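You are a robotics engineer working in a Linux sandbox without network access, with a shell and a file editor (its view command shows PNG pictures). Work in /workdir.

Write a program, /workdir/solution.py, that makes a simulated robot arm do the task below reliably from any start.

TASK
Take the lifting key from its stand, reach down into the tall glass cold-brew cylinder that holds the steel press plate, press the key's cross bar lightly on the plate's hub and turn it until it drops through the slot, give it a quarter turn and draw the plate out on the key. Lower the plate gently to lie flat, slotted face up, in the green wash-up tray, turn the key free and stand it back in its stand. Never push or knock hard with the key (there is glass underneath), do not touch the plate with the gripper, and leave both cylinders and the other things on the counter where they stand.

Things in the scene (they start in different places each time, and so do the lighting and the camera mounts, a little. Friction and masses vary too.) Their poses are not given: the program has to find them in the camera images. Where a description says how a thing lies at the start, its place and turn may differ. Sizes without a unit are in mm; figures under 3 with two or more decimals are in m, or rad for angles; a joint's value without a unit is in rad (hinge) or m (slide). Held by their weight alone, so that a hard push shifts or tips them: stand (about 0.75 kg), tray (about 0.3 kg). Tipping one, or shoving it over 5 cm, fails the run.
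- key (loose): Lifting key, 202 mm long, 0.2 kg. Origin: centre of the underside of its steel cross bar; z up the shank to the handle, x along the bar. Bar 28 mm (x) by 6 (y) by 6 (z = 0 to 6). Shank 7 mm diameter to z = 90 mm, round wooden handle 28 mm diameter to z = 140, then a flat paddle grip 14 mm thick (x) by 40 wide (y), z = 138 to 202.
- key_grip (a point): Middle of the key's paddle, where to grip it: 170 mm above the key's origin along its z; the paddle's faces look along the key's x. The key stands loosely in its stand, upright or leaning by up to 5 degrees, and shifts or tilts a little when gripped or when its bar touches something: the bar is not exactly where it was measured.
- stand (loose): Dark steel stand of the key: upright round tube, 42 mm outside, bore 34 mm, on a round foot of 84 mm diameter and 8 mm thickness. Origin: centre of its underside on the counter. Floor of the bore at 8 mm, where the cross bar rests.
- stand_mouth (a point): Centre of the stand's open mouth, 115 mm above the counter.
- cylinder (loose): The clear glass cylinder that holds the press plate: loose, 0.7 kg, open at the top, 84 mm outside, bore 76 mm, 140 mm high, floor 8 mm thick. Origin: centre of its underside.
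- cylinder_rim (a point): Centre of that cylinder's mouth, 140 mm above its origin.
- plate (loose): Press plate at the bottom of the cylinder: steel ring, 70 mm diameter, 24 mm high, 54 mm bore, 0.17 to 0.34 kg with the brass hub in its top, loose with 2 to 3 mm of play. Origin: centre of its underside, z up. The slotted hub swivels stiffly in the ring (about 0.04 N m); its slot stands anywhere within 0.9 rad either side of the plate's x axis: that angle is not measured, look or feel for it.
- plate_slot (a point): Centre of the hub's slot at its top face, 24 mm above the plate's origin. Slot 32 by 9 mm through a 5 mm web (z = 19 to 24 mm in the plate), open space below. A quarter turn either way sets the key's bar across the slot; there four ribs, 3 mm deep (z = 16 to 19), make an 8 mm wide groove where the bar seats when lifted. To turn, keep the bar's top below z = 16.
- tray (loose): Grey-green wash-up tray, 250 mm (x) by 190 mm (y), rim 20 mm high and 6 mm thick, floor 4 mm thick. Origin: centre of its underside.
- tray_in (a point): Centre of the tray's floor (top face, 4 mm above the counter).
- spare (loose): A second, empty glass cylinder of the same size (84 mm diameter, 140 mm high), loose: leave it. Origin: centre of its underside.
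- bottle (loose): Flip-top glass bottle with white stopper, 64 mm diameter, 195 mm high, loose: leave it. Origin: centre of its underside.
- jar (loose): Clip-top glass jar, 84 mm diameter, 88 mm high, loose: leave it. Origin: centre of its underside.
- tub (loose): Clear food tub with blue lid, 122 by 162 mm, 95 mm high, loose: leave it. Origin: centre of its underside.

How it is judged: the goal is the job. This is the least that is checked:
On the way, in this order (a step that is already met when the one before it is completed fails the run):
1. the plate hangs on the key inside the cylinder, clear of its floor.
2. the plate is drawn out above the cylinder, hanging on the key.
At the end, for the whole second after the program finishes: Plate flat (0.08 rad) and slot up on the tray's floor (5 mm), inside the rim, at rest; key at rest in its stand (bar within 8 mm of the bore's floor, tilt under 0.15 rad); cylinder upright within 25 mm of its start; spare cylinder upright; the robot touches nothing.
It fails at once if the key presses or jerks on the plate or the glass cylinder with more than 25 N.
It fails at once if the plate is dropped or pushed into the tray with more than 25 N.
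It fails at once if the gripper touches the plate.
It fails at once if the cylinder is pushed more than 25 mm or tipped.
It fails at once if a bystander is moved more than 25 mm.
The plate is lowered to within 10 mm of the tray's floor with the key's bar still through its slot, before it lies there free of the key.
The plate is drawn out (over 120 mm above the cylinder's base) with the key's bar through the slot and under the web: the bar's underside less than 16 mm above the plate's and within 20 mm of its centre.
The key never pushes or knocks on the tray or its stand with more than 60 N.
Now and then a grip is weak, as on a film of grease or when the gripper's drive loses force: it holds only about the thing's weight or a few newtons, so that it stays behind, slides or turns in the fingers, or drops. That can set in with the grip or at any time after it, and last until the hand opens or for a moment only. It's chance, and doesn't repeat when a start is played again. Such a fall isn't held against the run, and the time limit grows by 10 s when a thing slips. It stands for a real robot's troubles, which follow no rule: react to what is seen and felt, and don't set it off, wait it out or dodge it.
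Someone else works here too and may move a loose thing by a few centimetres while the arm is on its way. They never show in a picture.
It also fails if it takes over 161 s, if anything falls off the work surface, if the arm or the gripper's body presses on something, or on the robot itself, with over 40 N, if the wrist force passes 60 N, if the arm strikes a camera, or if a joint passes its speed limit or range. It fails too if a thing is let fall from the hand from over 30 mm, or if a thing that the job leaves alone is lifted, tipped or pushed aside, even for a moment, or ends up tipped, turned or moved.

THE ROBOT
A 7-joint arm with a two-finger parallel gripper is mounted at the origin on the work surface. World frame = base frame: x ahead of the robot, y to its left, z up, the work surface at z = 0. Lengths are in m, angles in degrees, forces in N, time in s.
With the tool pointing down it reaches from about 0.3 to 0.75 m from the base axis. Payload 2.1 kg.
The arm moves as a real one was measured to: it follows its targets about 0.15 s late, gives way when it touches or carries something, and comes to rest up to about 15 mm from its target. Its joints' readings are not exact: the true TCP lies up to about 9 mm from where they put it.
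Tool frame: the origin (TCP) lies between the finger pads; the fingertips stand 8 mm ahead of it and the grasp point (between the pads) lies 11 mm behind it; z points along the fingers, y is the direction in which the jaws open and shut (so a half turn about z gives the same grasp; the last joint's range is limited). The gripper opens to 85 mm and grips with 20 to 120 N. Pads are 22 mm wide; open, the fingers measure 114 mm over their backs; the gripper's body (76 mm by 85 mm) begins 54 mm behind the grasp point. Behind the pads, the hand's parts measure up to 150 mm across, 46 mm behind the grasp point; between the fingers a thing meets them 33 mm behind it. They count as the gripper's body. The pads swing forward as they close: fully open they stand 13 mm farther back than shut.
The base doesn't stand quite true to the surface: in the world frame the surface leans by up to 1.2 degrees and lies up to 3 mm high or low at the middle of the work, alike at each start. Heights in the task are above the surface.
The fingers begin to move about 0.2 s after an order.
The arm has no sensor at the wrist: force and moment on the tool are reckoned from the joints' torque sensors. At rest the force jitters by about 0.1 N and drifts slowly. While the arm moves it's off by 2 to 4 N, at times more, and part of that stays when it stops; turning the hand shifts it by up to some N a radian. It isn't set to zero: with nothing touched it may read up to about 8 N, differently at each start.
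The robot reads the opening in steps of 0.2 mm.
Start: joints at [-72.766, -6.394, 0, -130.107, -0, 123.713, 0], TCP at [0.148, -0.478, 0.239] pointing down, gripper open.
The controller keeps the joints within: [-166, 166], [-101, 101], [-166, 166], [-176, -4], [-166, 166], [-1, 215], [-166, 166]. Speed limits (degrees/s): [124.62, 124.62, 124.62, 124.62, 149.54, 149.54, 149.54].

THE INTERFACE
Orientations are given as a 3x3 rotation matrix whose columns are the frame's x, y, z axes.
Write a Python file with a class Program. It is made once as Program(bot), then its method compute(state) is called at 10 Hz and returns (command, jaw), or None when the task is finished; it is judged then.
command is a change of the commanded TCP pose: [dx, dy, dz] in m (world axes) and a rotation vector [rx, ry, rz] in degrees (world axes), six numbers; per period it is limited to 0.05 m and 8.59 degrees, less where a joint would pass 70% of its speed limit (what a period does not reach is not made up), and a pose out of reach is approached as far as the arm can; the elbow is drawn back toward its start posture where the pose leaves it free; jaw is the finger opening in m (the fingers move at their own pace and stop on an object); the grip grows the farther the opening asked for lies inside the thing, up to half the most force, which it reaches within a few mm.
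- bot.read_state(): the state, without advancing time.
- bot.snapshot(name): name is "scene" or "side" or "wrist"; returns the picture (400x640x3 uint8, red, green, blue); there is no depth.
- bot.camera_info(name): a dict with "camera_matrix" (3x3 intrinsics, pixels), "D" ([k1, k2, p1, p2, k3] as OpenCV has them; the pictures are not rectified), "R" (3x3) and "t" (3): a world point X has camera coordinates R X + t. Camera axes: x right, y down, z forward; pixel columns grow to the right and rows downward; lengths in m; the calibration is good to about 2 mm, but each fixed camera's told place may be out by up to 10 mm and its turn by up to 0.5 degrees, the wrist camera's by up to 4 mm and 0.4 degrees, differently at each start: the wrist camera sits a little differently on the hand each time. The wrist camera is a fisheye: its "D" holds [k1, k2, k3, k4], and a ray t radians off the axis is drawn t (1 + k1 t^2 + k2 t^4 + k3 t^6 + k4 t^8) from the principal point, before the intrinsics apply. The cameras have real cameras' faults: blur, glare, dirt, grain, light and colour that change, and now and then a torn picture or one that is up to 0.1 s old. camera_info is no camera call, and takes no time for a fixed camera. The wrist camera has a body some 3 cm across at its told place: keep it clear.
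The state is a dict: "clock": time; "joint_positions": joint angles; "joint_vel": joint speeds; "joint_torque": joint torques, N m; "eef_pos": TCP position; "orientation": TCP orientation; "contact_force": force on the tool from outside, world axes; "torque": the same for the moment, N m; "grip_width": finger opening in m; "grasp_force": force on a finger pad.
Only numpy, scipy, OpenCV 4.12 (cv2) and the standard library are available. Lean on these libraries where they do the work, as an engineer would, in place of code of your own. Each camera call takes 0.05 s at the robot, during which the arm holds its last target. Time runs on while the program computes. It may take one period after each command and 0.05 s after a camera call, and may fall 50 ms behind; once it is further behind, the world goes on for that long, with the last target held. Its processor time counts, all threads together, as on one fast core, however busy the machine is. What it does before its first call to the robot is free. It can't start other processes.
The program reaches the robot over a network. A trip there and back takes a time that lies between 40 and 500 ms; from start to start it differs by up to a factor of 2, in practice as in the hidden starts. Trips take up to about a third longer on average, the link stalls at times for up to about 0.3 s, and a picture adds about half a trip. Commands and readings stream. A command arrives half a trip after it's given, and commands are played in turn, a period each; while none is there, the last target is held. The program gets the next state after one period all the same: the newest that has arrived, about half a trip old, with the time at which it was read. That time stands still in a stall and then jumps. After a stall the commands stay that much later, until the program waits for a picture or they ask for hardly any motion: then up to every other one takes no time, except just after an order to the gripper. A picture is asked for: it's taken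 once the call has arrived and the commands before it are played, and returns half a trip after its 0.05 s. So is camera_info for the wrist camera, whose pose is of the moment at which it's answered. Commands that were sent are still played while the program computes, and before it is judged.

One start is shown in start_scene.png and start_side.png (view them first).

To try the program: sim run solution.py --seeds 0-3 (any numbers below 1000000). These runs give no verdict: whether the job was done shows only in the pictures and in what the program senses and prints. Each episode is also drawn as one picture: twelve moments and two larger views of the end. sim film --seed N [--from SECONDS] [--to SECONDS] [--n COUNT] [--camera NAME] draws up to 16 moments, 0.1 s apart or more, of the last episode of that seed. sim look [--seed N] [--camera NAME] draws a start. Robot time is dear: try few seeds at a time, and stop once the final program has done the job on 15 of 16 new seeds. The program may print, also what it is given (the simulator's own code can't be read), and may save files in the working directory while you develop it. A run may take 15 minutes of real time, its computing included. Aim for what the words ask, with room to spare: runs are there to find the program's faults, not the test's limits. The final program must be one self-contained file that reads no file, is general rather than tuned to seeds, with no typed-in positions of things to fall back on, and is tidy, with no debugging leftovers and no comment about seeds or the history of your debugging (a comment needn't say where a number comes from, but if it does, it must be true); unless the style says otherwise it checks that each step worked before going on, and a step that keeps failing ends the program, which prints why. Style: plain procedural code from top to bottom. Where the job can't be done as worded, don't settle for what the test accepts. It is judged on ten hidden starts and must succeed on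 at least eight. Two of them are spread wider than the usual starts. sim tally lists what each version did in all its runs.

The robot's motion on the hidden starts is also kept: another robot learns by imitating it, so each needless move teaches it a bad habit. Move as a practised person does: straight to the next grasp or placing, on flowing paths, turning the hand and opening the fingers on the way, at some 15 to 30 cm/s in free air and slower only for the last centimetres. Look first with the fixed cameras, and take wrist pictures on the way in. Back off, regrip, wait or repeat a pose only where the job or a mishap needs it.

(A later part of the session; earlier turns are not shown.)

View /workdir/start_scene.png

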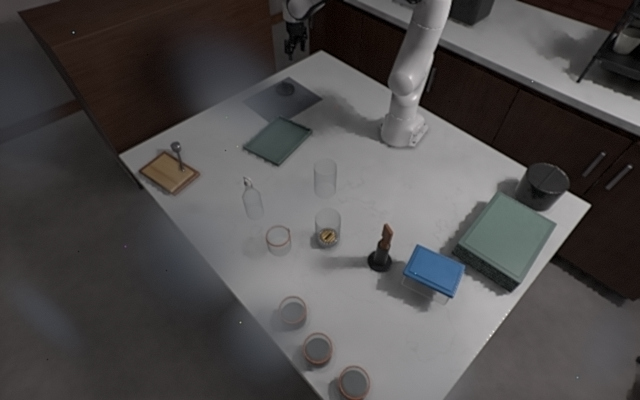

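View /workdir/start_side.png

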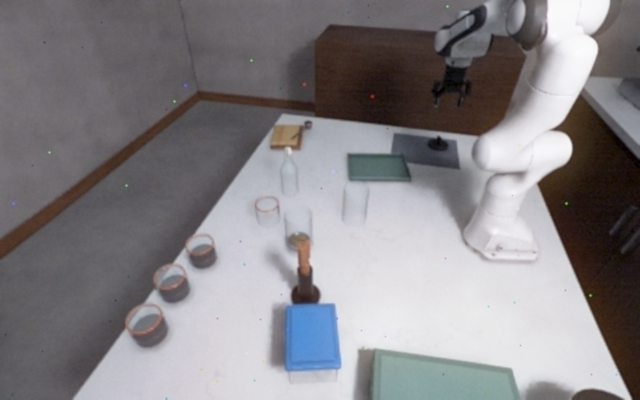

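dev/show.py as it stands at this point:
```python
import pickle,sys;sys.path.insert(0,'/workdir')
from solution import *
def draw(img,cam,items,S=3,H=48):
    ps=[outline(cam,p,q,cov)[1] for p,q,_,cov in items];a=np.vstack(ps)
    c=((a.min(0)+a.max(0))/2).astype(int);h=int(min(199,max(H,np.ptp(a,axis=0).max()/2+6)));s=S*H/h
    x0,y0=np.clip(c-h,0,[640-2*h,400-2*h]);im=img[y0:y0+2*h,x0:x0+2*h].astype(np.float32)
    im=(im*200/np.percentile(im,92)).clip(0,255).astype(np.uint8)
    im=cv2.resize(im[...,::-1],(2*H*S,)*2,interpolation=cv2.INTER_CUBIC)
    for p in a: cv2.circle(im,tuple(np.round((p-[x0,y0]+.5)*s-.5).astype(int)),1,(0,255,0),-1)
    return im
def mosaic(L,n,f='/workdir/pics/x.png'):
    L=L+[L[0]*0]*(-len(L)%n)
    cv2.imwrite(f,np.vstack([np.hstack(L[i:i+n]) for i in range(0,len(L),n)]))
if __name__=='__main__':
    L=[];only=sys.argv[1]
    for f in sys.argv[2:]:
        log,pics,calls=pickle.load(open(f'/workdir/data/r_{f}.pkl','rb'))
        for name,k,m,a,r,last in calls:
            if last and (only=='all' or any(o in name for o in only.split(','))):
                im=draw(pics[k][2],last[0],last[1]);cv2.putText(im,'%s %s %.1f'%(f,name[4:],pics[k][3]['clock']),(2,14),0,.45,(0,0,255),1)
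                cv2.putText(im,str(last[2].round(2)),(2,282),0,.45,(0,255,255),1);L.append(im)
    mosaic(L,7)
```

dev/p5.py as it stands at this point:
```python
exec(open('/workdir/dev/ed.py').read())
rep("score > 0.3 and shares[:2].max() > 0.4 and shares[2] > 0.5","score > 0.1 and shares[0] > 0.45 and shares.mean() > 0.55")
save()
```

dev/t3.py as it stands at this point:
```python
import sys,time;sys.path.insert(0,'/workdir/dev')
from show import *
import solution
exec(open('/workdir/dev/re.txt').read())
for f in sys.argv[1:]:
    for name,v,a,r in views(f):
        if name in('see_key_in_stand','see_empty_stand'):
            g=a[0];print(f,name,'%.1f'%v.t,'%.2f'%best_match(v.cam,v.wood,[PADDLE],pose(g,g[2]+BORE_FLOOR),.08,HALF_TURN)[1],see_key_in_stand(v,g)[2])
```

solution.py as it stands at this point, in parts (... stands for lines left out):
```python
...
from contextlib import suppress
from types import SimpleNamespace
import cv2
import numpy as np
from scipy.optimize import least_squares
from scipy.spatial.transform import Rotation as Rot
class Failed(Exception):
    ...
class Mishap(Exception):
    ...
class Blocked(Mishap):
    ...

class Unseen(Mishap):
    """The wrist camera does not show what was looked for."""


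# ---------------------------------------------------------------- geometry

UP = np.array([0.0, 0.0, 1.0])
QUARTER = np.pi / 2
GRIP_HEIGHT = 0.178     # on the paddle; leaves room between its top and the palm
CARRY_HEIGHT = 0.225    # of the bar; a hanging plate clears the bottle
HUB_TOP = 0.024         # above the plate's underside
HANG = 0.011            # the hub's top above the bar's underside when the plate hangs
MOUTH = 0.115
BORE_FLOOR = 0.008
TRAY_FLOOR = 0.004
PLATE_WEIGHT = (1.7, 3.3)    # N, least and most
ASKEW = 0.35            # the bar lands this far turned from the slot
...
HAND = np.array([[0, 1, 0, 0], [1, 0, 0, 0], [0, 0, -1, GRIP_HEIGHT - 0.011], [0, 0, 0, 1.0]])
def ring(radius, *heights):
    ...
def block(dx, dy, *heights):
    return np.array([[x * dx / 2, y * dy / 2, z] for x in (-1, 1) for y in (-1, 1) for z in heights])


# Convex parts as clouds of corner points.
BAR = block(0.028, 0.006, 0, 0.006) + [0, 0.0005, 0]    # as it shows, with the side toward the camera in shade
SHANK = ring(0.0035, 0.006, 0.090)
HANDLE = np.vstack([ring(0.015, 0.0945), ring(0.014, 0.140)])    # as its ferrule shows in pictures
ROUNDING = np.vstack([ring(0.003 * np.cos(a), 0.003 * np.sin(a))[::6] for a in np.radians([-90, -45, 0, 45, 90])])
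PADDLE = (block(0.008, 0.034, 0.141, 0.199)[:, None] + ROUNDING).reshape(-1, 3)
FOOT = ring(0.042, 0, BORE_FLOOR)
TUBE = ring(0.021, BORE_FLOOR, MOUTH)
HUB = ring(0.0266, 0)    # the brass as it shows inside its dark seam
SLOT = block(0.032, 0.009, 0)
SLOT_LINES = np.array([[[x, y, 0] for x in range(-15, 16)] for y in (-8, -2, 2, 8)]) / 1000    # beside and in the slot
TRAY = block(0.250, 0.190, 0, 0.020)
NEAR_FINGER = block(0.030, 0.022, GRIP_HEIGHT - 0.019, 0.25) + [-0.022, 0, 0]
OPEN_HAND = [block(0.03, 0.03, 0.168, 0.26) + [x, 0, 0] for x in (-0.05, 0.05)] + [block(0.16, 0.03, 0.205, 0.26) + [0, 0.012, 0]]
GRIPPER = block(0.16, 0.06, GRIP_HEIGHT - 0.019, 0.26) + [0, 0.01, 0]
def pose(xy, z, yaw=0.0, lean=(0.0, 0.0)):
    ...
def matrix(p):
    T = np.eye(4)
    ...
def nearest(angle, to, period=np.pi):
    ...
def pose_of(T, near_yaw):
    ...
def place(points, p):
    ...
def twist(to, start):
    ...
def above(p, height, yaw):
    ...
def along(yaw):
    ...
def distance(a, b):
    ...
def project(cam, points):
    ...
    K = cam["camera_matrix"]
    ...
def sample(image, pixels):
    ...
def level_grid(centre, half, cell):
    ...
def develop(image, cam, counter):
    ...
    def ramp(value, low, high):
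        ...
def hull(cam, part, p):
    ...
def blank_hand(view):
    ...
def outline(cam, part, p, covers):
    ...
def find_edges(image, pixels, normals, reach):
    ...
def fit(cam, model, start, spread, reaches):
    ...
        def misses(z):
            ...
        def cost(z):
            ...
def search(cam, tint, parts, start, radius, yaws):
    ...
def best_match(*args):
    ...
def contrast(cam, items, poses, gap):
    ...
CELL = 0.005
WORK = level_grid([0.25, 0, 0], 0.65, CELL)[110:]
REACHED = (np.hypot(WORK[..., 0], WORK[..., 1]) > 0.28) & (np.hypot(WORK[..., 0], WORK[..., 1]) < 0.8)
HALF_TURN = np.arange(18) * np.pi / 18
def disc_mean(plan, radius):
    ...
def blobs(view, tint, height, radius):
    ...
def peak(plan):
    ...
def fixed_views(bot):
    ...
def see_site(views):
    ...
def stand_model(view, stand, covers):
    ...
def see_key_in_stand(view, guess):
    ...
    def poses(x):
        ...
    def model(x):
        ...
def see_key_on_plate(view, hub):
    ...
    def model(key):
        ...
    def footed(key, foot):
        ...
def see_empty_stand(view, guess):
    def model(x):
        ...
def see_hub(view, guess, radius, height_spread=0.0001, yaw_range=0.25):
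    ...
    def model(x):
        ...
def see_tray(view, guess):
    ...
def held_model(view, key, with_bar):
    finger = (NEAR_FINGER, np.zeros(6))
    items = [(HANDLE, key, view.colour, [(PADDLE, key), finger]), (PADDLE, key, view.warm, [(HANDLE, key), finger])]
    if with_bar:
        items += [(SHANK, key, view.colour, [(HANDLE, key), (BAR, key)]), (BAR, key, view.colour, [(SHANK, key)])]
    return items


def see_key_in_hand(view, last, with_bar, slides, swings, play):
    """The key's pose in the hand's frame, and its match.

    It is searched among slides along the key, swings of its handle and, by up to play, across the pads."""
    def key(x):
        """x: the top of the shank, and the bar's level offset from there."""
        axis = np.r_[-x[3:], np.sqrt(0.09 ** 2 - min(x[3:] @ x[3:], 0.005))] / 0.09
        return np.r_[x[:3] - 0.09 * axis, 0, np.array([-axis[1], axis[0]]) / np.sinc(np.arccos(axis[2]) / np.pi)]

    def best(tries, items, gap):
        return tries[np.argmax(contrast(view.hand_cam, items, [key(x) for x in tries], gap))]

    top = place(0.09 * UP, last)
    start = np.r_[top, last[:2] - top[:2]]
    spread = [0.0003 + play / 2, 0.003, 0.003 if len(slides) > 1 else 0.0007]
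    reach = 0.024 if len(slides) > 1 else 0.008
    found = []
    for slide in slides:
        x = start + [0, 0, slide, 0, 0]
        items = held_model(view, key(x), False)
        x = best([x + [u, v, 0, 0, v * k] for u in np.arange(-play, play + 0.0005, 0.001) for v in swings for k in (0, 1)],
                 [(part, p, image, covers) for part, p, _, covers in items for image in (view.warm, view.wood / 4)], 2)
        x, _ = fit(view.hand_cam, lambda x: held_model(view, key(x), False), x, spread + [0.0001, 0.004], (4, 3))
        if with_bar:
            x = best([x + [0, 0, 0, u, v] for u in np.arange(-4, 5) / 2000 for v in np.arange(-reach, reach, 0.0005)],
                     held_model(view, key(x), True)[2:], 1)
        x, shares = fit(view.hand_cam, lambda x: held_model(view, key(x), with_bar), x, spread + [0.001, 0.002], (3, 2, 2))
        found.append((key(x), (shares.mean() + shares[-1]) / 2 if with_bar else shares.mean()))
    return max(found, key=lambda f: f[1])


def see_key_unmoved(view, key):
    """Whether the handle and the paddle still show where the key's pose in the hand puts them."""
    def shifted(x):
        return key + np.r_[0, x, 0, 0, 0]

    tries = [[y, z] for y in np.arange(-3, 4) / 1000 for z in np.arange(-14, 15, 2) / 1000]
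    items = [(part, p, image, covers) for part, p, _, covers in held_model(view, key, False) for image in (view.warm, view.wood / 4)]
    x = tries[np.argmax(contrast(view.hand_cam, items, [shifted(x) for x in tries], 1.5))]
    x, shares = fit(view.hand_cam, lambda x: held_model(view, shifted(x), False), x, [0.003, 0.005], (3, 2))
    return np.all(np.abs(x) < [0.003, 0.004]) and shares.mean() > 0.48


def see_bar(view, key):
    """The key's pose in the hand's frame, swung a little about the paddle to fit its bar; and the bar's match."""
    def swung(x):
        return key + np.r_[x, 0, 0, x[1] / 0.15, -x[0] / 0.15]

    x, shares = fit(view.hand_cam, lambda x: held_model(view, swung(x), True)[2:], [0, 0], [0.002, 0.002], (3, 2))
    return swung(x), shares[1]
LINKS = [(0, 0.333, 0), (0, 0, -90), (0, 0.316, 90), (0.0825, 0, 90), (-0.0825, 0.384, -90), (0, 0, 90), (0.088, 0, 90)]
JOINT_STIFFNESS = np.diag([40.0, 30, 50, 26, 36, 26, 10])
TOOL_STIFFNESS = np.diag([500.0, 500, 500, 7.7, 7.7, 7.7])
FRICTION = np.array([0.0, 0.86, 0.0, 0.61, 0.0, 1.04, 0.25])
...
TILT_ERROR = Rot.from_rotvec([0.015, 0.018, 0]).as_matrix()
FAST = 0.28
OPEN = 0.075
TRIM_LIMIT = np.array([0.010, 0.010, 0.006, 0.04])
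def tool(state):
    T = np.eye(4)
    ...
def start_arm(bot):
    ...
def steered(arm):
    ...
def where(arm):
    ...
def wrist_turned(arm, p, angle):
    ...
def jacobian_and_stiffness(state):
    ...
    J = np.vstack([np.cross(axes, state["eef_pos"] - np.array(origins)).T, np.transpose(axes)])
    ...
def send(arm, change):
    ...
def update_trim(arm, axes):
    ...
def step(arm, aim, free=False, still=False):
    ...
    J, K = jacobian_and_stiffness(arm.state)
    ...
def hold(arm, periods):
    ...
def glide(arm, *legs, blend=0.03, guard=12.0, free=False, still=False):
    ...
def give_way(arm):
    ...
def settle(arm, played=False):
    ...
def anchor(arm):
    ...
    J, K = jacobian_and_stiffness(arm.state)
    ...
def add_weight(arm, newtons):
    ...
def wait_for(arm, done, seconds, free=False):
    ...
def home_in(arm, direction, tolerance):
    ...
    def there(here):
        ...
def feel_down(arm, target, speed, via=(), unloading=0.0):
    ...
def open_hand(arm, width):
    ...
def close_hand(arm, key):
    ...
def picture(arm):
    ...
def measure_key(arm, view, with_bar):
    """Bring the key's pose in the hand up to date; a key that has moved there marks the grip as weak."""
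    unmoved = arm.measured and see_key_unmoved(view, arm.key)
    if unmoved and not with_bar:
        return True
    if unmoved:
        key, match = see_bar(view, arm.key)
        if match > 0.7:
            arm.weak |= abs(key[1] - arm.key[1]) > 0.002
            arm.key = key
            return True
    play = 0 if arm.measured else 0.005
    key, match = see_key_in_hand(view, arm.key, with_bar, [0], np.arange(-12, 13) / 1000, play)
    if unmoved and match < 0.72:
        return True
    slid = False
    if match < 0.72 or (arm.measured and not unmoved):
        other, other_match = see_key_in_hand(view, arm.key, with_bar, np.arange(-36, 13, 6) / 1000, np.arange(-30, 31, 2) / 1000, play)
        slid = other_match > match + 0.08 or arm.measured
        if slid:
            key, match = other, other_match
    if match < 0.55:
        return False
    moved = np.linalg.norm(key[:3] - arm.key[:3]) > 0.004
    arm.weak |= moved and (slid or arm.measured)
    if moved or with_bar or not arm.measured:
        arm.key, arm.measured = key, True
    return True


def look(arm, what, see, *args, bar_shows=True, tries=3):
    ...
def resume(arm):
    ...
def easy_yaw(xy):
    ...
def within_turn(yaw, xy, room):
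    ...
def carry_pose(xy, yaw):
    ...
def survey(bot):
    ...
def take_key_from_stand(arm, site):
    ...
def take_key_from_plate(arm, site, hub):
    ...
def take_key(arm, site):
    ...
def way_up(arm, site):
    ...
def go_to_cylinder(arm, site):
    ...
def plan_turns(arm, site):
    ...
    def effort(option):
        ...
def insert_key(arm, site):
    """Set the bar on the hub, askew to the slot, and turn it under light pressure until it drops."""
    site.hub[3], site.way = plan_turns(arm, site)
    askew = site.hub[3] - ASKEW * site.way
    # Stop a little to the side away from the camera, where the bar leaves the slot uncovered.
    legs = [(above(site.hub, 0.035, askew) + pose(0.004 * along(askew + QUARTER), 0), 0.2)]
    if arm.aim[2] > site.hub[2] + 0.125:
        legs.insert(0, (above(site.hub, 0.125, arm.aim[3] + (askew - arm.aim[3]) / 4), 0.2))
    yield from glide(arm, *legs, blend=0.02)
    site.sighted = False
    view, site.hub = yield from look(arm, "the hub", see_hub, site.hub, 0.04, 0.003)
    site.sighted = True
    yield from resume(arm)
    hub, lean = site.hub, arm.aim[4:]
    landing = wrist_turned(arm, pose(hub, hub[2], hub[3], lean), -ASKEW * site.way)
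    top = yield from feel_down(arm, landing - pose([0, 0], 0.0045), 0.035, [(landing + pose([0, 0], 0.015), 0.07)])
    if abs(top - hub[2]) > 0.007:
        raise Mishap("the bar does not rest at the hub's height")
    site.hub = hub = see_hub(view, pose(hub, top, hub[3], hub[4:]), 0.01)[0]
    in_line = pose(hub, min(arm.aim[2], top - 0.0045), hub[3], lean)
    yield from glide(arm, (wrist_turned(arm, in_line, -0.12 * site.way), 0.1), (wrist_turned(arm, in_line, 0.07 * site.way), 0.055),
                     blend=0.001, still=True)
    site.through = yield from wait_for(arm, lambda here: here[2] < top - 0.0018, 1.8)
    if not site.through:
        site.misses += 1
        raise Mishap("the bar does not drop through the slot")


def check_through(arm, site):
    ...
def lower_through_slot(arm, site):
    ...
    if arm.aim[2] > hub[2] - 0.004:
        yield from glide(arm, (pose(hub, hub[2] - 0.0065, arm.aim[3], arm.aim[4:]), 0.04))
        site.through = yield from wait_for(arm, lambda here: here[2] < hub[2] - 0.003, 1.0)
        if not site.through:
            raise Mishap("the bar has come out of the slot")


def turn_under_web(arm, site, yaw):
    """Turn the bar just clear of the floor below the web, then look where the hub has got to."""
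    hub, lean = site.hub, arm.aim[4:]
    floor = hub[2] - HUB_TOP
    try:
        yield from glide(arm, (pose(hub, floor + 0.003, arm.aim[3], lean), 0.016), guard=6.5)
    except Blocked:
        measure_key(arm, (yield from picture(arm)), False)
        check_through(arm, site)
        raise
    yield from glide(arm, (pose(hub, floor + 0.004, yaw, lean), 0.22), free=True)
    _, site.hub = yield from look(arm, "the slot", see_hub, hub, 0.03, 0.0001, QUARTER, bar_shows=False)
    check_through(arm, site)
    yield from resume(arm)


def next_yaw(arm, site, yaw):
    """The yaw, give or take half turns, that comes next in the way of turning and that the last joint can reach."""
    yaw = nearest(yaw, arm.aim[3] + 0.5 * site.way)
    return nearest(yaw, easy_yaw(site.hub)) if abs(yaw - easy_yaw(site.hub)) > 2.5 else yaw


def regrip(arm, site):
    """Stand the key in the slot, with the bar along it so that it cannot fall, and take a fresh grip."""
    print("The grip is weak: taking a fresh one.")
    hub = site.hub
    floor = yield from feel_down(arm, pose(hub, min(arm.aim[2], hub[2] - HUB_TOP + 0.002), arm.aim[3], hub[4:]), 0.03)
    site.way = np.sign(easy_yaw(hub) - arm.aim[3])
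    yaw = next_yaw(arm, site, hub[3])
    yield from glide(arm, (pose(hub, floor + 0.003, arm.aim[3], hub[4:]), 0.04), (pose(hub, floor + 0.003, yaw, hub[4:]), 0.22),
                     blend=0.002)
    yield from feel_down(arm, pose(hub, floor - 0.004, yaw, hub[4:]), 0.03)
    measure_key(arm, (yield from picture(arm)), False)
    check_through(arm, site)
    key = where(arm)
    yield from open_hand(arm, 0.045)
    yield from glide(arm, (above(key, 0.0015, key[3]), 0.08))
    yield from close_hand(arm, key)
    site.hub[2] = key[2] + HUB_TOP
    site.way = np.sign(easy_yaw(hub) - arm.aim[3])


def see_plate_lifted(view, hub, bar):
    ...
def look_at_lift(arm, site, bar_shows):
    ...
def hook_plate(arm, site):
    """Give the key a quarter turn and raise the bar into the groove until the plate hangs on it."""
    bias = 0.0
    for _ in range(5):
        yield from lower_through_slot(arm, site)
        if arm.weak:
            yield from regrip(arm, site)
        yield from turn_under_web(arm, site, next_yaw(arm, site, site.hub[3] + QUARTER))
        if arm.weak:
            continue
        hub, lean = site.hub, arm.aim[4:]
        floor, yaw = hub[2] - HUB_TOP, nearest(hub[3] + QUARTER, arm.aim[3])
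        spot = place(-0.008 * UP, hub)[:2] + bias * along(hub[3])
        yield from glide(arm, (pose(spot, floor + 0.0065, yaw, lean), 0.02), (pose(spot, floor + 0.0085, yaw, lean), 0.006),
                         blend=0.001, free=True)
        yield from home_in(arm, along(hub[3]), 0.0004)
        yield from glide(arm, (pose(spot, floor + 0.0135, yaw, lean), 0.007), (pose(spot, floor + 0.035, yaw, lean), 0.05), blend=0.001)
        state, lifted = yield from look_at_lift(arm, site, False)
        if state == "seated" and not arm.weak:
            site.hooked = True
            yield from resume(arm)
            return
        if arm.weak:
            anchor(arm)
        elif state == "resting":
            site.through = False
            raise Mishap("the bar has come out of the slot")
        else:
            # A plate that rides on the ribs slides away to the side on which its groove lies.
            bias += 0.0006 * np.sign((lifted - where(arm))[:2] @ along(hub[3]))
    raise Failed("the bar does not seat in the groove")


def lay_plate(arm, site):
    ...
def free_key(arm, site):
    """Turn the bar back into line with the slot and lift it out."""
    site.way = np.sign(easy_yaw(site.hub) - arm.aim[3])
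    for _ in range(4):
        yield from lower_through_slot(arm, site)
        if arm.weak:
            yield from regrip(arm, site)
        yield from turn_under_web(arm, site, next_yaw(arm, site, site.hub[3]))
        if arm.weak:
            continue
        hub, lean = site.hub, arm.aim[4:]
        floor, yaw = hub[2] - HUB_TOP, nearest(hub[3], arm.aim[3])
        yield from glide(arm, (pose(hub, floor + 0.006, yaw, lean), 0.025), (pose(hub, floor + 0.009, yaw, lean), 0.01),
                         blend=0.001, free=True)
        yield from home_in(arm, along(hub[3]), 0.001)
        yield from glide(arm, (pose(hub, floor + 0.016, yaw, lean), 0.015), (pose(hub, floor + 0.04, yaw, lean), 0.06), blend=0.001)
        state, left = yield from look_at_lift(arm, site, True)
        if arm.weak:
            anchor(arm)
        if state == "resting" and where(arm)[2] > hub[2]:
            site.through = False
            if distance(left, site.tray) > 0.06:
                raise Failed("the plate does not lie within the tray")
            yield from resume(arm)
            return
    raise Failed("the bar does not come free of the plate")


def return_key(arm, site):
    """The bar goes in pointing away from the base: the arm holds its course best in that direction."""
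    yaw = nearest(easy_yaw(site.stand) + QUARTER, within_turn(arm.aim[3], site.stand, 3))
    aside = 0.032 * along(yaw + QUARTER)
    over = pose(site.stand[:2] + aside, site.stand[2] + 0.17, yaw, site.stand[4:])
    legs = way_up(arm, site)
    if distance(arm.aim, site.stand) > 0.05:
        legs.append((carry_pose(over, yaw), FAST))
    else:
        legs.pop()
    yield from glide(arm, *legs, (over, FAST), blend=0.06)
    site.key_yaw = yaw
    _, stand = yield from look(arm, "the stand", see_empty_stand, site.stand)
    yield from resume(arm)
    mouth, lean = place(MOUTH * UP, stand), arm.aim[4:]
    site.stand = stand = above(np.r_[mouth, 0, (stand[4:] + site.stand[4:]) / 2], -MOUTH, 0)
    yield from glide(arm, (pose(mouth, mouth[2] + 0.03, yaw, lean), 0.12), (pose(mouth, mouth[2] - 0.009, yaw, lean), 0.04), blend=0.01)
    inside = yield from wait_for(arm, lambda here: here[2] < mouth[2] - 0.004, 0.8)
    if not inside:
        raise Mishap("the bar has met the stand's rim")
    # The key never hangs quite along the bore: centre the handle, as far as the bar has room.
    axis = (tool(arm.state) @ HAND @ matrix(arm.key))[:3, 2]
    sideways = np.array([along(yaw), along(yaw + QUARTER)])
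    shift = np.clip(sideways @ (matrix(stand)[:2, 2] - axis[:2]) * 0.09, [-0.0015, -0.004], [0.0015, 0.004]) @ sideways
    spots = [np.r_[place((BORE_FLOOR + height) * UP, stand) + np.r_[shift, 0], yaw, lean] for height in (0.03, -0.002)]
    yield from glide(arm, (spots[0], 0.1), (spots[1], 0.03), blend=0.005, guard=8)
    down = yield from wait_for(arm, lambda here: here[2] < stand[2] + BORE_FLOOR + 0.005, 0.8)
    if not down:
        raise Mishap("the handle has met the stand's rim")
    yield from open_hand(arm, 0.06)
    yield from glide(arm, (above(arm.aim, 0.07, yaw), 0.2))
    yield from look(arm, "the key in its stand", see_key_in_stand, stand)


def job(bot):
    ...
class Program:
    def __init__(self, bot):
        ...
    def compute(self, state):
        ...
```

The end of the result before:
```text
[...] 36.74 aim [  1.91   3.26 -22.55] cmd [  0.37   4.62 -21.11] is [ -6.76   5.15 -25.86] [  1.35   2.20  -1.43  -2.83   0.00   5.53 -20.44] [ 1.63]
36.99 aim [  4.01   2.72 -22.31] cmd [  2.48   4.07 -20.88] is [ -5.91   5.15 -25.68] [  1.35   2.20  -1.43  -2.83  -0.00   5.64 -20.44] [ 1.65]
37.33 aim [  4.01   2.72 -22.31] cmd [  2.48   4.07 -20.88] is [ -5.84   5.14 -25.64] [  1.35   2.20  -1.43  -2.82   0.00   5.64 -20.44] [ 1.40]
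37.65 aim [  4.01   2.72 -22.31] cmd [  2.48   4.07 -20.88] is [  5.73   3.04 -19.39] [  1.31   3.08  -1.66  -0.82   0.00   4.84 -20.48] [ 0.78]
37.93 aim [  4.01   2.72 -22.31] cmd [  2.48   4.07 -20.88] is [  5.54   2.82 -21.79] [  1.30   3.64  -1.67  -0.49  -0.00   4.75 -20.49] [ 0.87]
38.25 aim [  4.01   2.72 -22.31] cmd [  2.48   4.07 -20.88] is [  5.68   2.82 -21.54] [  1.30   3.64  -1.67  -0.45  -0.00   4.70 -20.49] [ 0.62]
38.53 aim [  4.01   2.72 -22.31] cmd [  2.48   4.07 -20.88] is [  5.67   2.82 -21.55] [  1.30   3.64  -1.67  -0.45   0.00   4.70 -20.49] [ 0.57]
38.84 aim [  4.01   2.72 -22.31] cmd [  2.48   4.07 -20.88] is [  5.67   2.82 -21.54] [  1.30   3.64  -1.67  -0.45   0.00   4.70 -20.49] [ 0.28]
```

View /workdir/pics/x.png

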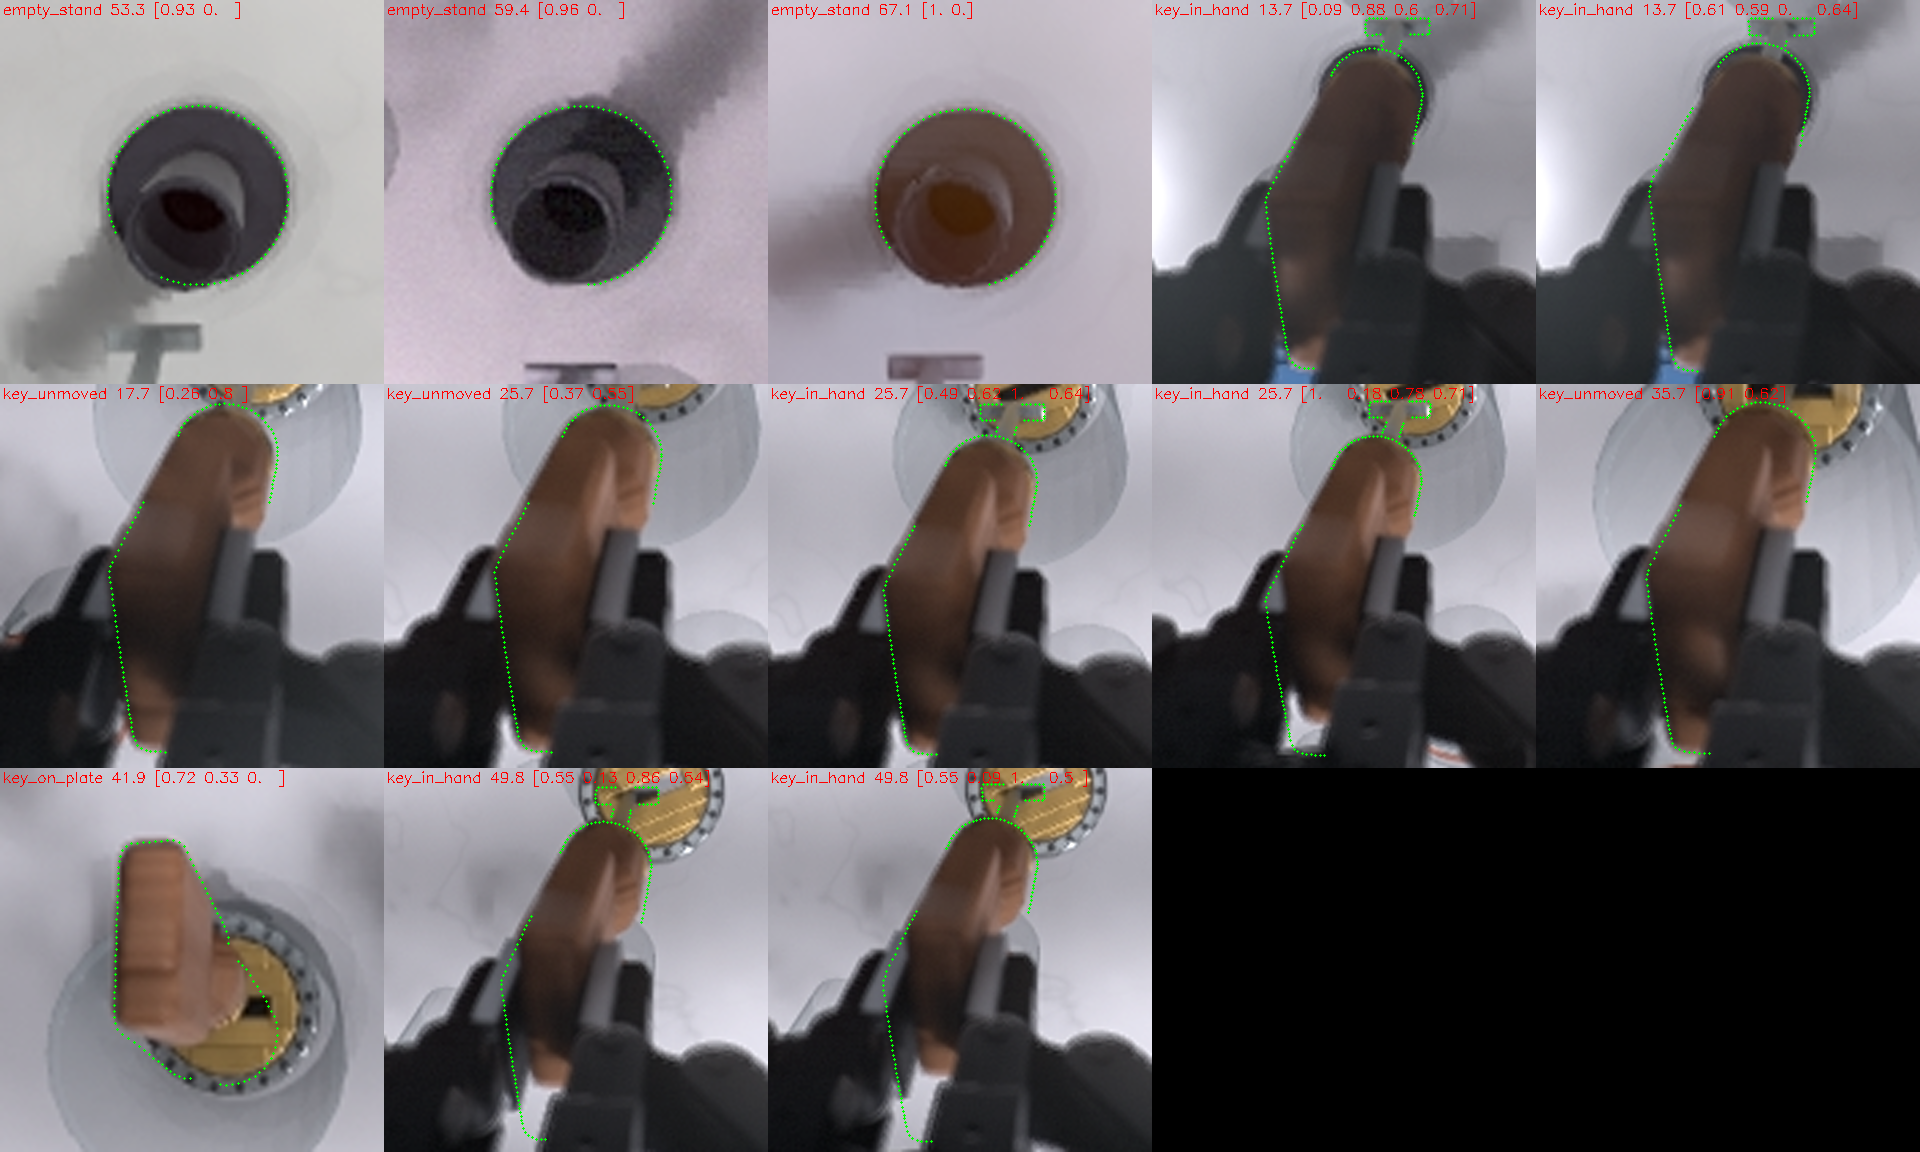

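```bash
cd /workdir && cat > dev/t8.py <<'E'
import sys,time;sys.path.insert(0,'/workdir/dev')
from show import *
import solution
exec(open('/workdir/dev/re.txt').read())
np.set_printoptions(precision=2,suppress=True,linewidth=200)
def hm(v,key,H,hmap,pmap):
    finger=(NEAR_FINGER,np.zeros(6))
    return [(H,key,getattr(v,hmap),[(PADDLE,key),finger]),(PADDLE,key,getattr(v,pmap),[(H,key),finger])]
V=[(HANDLE,'colour','warm'),(HANDLE,'wooden','warm'),(HANDLE,'warm','warm'),(HANDLE,'shade','warm'),(HANDLE,'colour','colour'),(np.vstack([ring(0.0145,0.0955),ring(.014,.14)]),'colour','warm')]
out=[]
for f in sys.argv[1:]:
    for name,v,a,r in views(f):
        if name=='see_key_unmoved' and v.t<60:
            key=a[0];row=[]
            for var in V:
                x,sh=fit(v.hand_cam,lambda x:hm(v,key+np.r_[0,x,0,0,0],*var),[0,0],[.003,.005],(3,3,2));row.append(np.r_[x*1e3,sh])
            out.append((f,v.t,np.array(row)))
pickle.dump(out,open('/tmp/t8_%s.pkl'%sys.argv[1],'wb'))
E
for f in "405 406 408" "415 12398 12401" "17337 17339" "17345 26695 21256 21261"; do OMP_NUM_THREADS=1 python3 dev/t8.py $f & done; wait; python3 - <<'E'
import pickle,glob,numpy as np
np.set_printoptions(precision=2,suppress=True,linewidth=200)
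O=sum([pickle.load(open(f,'rb')) for f in glob.glob('/tmp/t8_*')],[]);O=[o for o in O if not(o[0]=='17345' and o[1]>30)]
A=np.array([o[2] for o in O]);print(len(A));print('mean\n',A.mean(0));print('sd\n',A.std(0));print('p5\n',np.percentile(A,5,axis=0));print('maxabs',np.abs(A[...,:2]).max(0))
for o in O:
    if o[0]=='17345': print(o[1],o[2].ravel())
E
```

```text
79
mean
 [[-0.34 -0.54  0.77  0.74]
 [-0.69 -0.68  0.59  0.77]
 [-0.6  -0.66  0.63  0.76]
 [-0.62 -0.69  0.46  0.76]
 [-0.4   0.32  0.81  0.81]
 [-0.88 -0.67  0.79  0.8 ]]
sd
 [[0.73 1.16 0.19 0.19]
 [0.88 1.14 0.24 0.18]
 [0.84 1.15 0.21 0.18]
 [0.9  1.12 0.25 0.19]
 [0.55 0.84 0.16 0.12]
 [0.66 1.14 0.15 0.16]]
p5
 [[-1.46 -2.58  0.42  0.46]
 [-2.24 -2.62  0.25  0.47]
 [-2.1  -2.67  0.36  0.48]
 [-2.37 -2.74  0.11  0.41]
 [-1.37 -0.72  0.43  0.58]
 [-2.04 -2.68  0.53  0.59]]
maxabs [[2.12 3.12]
 [2.33 3.75]
 [2.3  3.2 ]
 [2.5  3.77]
 [2.02 2.35]
 [2.19 3.4 ]]
17.725 [ 1.03 -1.15  0.2   0.75  1.01 -1.15  0.3   0.75  1.02 -1.16  0.36  0.77  1.02 -1.14  0.2   0.77 -0.29 -0.15  0.34  0.78  0.84 -1.    0.63  0.77]
25.6833 [ 1.21 -1.3   0.32  0.65  1.18 -1.26  0.3   0.64  0.84 -0.99  0.36  0.64  1.21 -1.31  0.21  0.65 -0.34  0.29  0.34  0.67  0.97 -1.05  0.62  0.64]
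```

```bash
cd /workdir && cat > dev/p12.py <<'E'
exec(open('/workdir/dev/ed.py').read())
rep("ring(0.015, 0.0945)","ring(0.0147, 0.095)")
rep("(PADDLE, key, view.warm, [(HANDLE, key), finger])","(PADDLE, key, view.colour, [(HANDLE, key), finger])")
rep("shares.mean() > 0.48","shares.mean() > 0.45")
rep("slid = other_match > match + 0.08 or arm.measured","slid = other_match > match + 0.08")
rep("    if moved or with_bar or not arm.measured:","    if moved or with_bar or not arm.measured:")
rep("aside = 0.032 * along(yaw + QUARTER)","aside = 0.02 * along(yaw + QUARTER) - 0.025 * along(yaw)    # so that the tube stands out beyond its foot")
rep('''    in_line = pose(hub, min(arm.aim[2], top - 0.0045), hub[3], lean)
''','''    in_line = pose(hub, min(arm.aim[2], top - 0.0045), hub[3], lean)
    arm.drag[5] = 0    # without its lead the sixth joint stays put when the bar starts to slide
''')
func('turn_under_web','''
def sink(arm, site, height):
    """Lower the bar below the web to this height above the floor, slowly in case it is not in the slot after all."""
    try:
        yield from glide(arm, (pose(site.hub, site.hub[2] - HUB_TOP + height, arm.aim[3], arm.aim[4:]), 0.016), guard=6.5)
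    except Blocked:
        measure_key(arm, (yield from picture(arm)), False)
        check_through(arm, site)
        raise


def turn_under_web(arm, site, yaw):
    """Turn the bar just clear of the floor below the web, then look where the hub has got to."""
    hub = site.hub
    yield from sink(arm, site, 0.003)
    yield from glide(arm, (pose(hub, hub[2] - HUB_TOP + 0.004, yaw, arm.aim[4:]), 0.22), free=True)
    _, site.hub = yield from look(arm, "the slot", see_hub, hub, 0.03, 0.0001, QUARTER, bar_shows=False)
    check_through(arm, site)
    yield from resume(arm)
    note(arm, "miss along/across", (site.hub - arm.aim)[:2] @ along(site.hub[3]) * 1000, (site.hub - arm.aim)[:2] @ along(site.hub[3] + QUARTER) * 1000, np.degrees(site.hub - arm.aim)[3])
''')
func('regrip','''
def regrip(arm, site):
    """With the bar through the slot, lean the key against the cylinder's rim and take a fresh grip."""
    print("The grip is weak: taking a fresh one.")
    hub, yaw = site.hub, arm.aim[3]
    yield from sink(arm, site, 0.002)
    slot = np.r_[hub[:2], hub[2] - 0.002, yaw, hub[4:] + 0.17 * along(yaw) * np.sign(hub[:2] @ along(yaw - QUARTER))]
    key = above(slot, 0.0015 - HUB_TOP, yaw)
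    yield from glide(arm, (key, 0.05))
    yield from settle(arm)
    yield from open_hand(arm, 0.04)
    yield from glide(arm, (above(key, 0.0015, yaw), 0.08))
    yield from close_hand(arm, key)
    yield from glide(arm, (pose(hub, key[2] + 0.003, yaw, hub[4:]), 0.05))
''')
rep('''    for _ in range(4):
        yield from lower_through_slot(arm, site)
        if arm.weak:
            yield from regrip(arm, site)
        yield from turn_under_web(arm, site, next_yaw(arm, site, site.hub[3]))
        if arm.weak:
            continue
''','''    for _ in range(4):
        yield from lower_through_slot(arm, site)
        yield from turn_under_web(arm, site, next_yaw(arm, site, site.hub[3]))
''')
rep('''        state, left = yield from look_at_lift(arm, site, True)
        if arm.weak:
            anchor(arm)
''','''        state, left = yield from look_at_lift(arm, site, True)
''')
save()
E
python3 dev/p12.py; grep -v '^ *note(' dev/src.py > solution.py; cat > dev/t9.py <<'E'
import sys,time;sys.path.insert(0,'/workdir/dev')
from show import *
exec(open('/workdir/dev/re.txt').read())
np.set_printoptions(precision=1,suppress=True,linewidth=200)
S=[(0,0,0),(0,.008,0),(0,-.008,0),(0,.02,0),(.006,0,0),(-.006,0,0),(.015,0,.085),(-.015,0,-.085),(.03,0,.17),(-.03,0,-.17)]
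for f in sys.argv[1:]:
    key=None;res=[]
    for name,v,a,r in views(f):
        if name=='see_key_in_hand' and key is None:
            key,m=see_key_in_hand(v,a[0],True,[0],np.arange(-12,13)/1000,.005);print(f,key*1e3,round(m,2),round(r[1],2));key[0]=0
        if name=='see_key_unmoved' and v.t<72:
            k=a[0];res.append([see_key_unmoved(v,k+[0,y,z,0,l,0]) for y,z,l in S])
            if not res[-1][0]:
                k1,m1=see_key_in_hand(v,k,False,[0],np.arange(-12,13)/1000,0);k2,m2=see_key_in_hand(v,k,False,np.arange(-36, 13, 6) / 1000, np.arange(-30, 31, 2) / 1000,0)
                print('  moved at %.1f'%v.t,(k1-k)*1e3,round(m1,2),(k2-k)*1e3,round(m2,2))
    print('  ',len(res),np.sum(res,axis=0))
E
for f in "405 406 408" "415 12398 26698" "17337 17339 21258" "17345 26695 21256"; do OMP_NUM_THREADS=1 python3 dev/t9.py $f > /tmp/o9_${f:0:3} & done; wait; cat /tmp/o9_*
```

```text
17337 [ 0.6  6.5 -1.1  0.  15.2 -9.4] 0.97 0.95
   17 [17  0  0  0  0  1  7  2  4  0]
17339 [ 3.9  5.1  1.   0.  -2.7 -2.3] 0.95 0.9
   12 [12  0  0  0  0  0  6  3  1  0]
21258 [ -1.2   4.5  -0.2   0.  -17.3   0.9] 0.97 0.86
  moved at 28.3 [ -0.4  -3.    1.4   0.  -14.6  10.5] 0.79 [-0.2 -3.3  6.8  0.   1.8  1. ] 0.81
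  moved at 34.5 [-0.1 -4.7 -0.7  0.   0.3 -0.2] 0.81 [-0.3 -5.3 -1.5  0.  -5.3  2.1] 0.82
   7 [5 0 0 0 0 1 4 1 3 0]
405 [-1.1  6.7  0.4  0.  44.3 20.3] 0.9 0.94
   7 [7 0 0 0 0 0 4 7 0 0]
406 [ 3.2  7.3  0.8  0.  30.2 -0.2] 0.62 0.76
   7 [7 0 0 0 0 0 7 4 2 3]
408 [-0.6 12.9 -1.9  0.  22.8 -0.1] 0.94 0.91
   7 [7 0 0 0 0 0 7 2 6 3]
415 [  0.    1.5  -1.3   0.  -10.5   0.4] 0.97 0.82
   7 [7 0 0 0 0 0 5 3 2 1]
12398 [ 0.6  6.6  2.5  0.  11.6 -0.4] 0.96 0.94
   7 [7 0 0 0 0 0 6 2 0 1]
26698 [ 1.7  9.7  0.9  0.  43.7  7.9] 0.68 0.77
  moved at 65.0 [ -1.3 -12.9   1.2   0.  -80.2  16.9] 0.67 [  0.7  -5.1   8.2   0.  -19.4  -4.9] 0.85
  moved at 70.3 [ 0.7  3.7  2.   0.  14.4  5.5] 0.89 [ 0.9  3.6  5.2  0.  23.9 -1.4] 0.87
   12 [10  2  0  0  0  0  8  9  3  7]
```

```bash
cd /workdir && cat > dev/p13.py <<'E'
exec(open('/workdir/dev/ed.py').read())
func('see_key_unmoved','''
def see_key_unmoved(view, key):
    """Whether the handle and the paddle still show where the key's pose in the hand puts them."""
    def shifted(x):
        """x: shift along the pads, slide along the key, and the bar's swing about the grip."""
        return key + np.r_[0, x[0] + x[2], x[1], 0, x[2] / GRIP_HEIGHT, 0]

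    tries = [[y, z, 0] for y in np.arange(-3, 4) / 1000 for z in np.arange(-14, 15, 2) / 1000]
    items = [(part, p, image, covers) for part, p, _, covers in held_model(view, key, False) for image in (view.warm, view.wood / 4)]
    x = tries[np.argmax(contrast(view.hand_cam, items, [shifted(x) for x in tries], 1.5))]
    x, shares = fit(view.hand_cam, lambda x: held_model(view, shifted(x), False), x, [0.003, 0.005, 0.01], (5, 3, 2))
    DEBUG.append(np.r_[x * 1000, shares])
    return np.all(np.abs([x[0], x[1], x[0] + x[2]]) < [0.003, 0.004, 0.006]) and shares.mean() > 0.5
''')
rep("UP = np.array","DEBUG = []\nUP = np.array")
rep("> 0.004\n    arm.weak |= moved","> 0.003\n    arm.weak |= moved")
save()
E
python3 dev/p13.py; grep -v '^ *note(' dev/src.py > solution.py; echo "np.set_printoptions(precision=2);D=np.array(DEBUG)[::10];print(D.mean(0),D.std(0),D.min(0),D.max(0),sep='\n')" >> dev/t9.py
for f in "405 406 408" "415 12398 26698" "17337 17339 21258" "26695 21256 21261"; do OMP_NUM_THREADS=1 python3 dev/t9.py $f > /tmp/o9_${f:0:3} & done; wait; cat /tmp/o9_*
```

```text
17337 [ 0.6  6.5 -1.1  0.  15.2 -9.4] 0.97 0.95
   17 [17  0  0  0  0  0  0  0  1  0]
17339 [ 3.9  5.1  1.   0.  -2.7 -2.3] 0.95 0.9
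   12 [12  0  0  0  0  0  0  1  0  1]
21258 [ -1.2   4.5  -0.2   0.  -17.3   0.9] 0.97 0.86
  moved at 20.0 [-0.2  2.2  1.2  0.  25.2  4.5] 0.97 [-0.3  2.3  0.9  0.  25.4  5.7] 0.97
  moved at 28.3 [ -0.4  -3.    1.4   0.  -14.6  10.5] 0.79 [-0.2 -3.3  6.8  0.   1.8  1. ] 0.81
  moved at 34.5 [-0.1 -4.7 -0.7  0.   0.3 -0.2] 0.81 [-0.3 -5.3 -1.5  0.  -5.3  2.1] 0.82
   7 [4 0 0 0 0 1 0 0 3 0]
[-1.04  0.52  1.2   0.91  0.89]
[1.27 1.51 1.89 0.1  0.1 ]
[-4.46 -1.23 -2.69  0.67  0.71]
[0.58 6.82 5.59 1.   1.  ]
26695 [ -1.2   0.1  -0.3   0.  -19.5  -1.4] 0.94 0.89
   7 [7 0 0 0 0 0 0 1 1 0]
21256 [-1.5  4.7  0.   0.   4.4  0.6] 0.8 0.83
   7 [7 0 0 0 0 0 0 0 0 1]
21261 [-0.4  8.3  0.8  0.  24.7 10.3] 0.97 0.9
   9 [9 0 0 0 0 0 0 1 0 0]
[-1.79  0.57  3.02  0.84  0.84]
[0.65 0.95 1.21 0.11 0.12]
[-2.58 -1.1  -0.21  0.65  0.65]
[-0.37  2.49  4.63  1.    1.  ]
405 [-1.1  6.7  0.4  0.  44.3 20.3] 0.9 0.94
   7 [7 0 0 0 0 0 0 1 0 0]
406 [ 3.2  7.3  0.8  0.  30.2 -0.2] 0.62 0.76
   7 [7 0 0 0 0 0 0 3 1 1]
408 [-0.6 12.9 -1.9  0.  22.8 -0.1] 0.94 0.91
   7 [7 0 0 0 0 0 0 1 0 1]
[-1.35  0.07  2.41  0.84  0.9 ]
[0.4  0.63 1.7  0.15 0.09]
[-1.96 -1.02 -2.83  0.44  0.74]
[-0.66  1.32  4.95  1.    1.  ]
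415 [  0.    1.5  -1.3   0.  -10.5   0.4] 0.97 0.82
   7 [7 0 0 0 0 0 0 1 0 0]
12398 [ 0.6  6.6  2.5  0.  11.6 -0.4] 0.96 0.94
   7 [7 0 0 0 0 0 0 0 0 0]
26698 [ 1.7  9.7  0.9  0.  43.7  7.9] 0.68 0.77
  moved at 65.0 [ -1.3 -12.9   1.2   0.  -80.2  16.9] 0.67 [  0.7  -5.1   8.2   0.  -19.4  -4.9] 0.85
  moved at 70.3 [ 0.7  3.7  2.   0.  14.4  5.5] 0.89 [ 0.9  3.6  5.2  0.  23.9 -1.4] 0.87
   12 [10  1  0  0  0  0  0  7  1  4]
[-0.75  0.25  1.24  0.87  0.85]
[0.69 2.08 2.52 0.12 0.14]
[-1.75 -1.02 -7.04  0.47  0.59]
[0.48 7.4  5.97 1.   1.  ]
```

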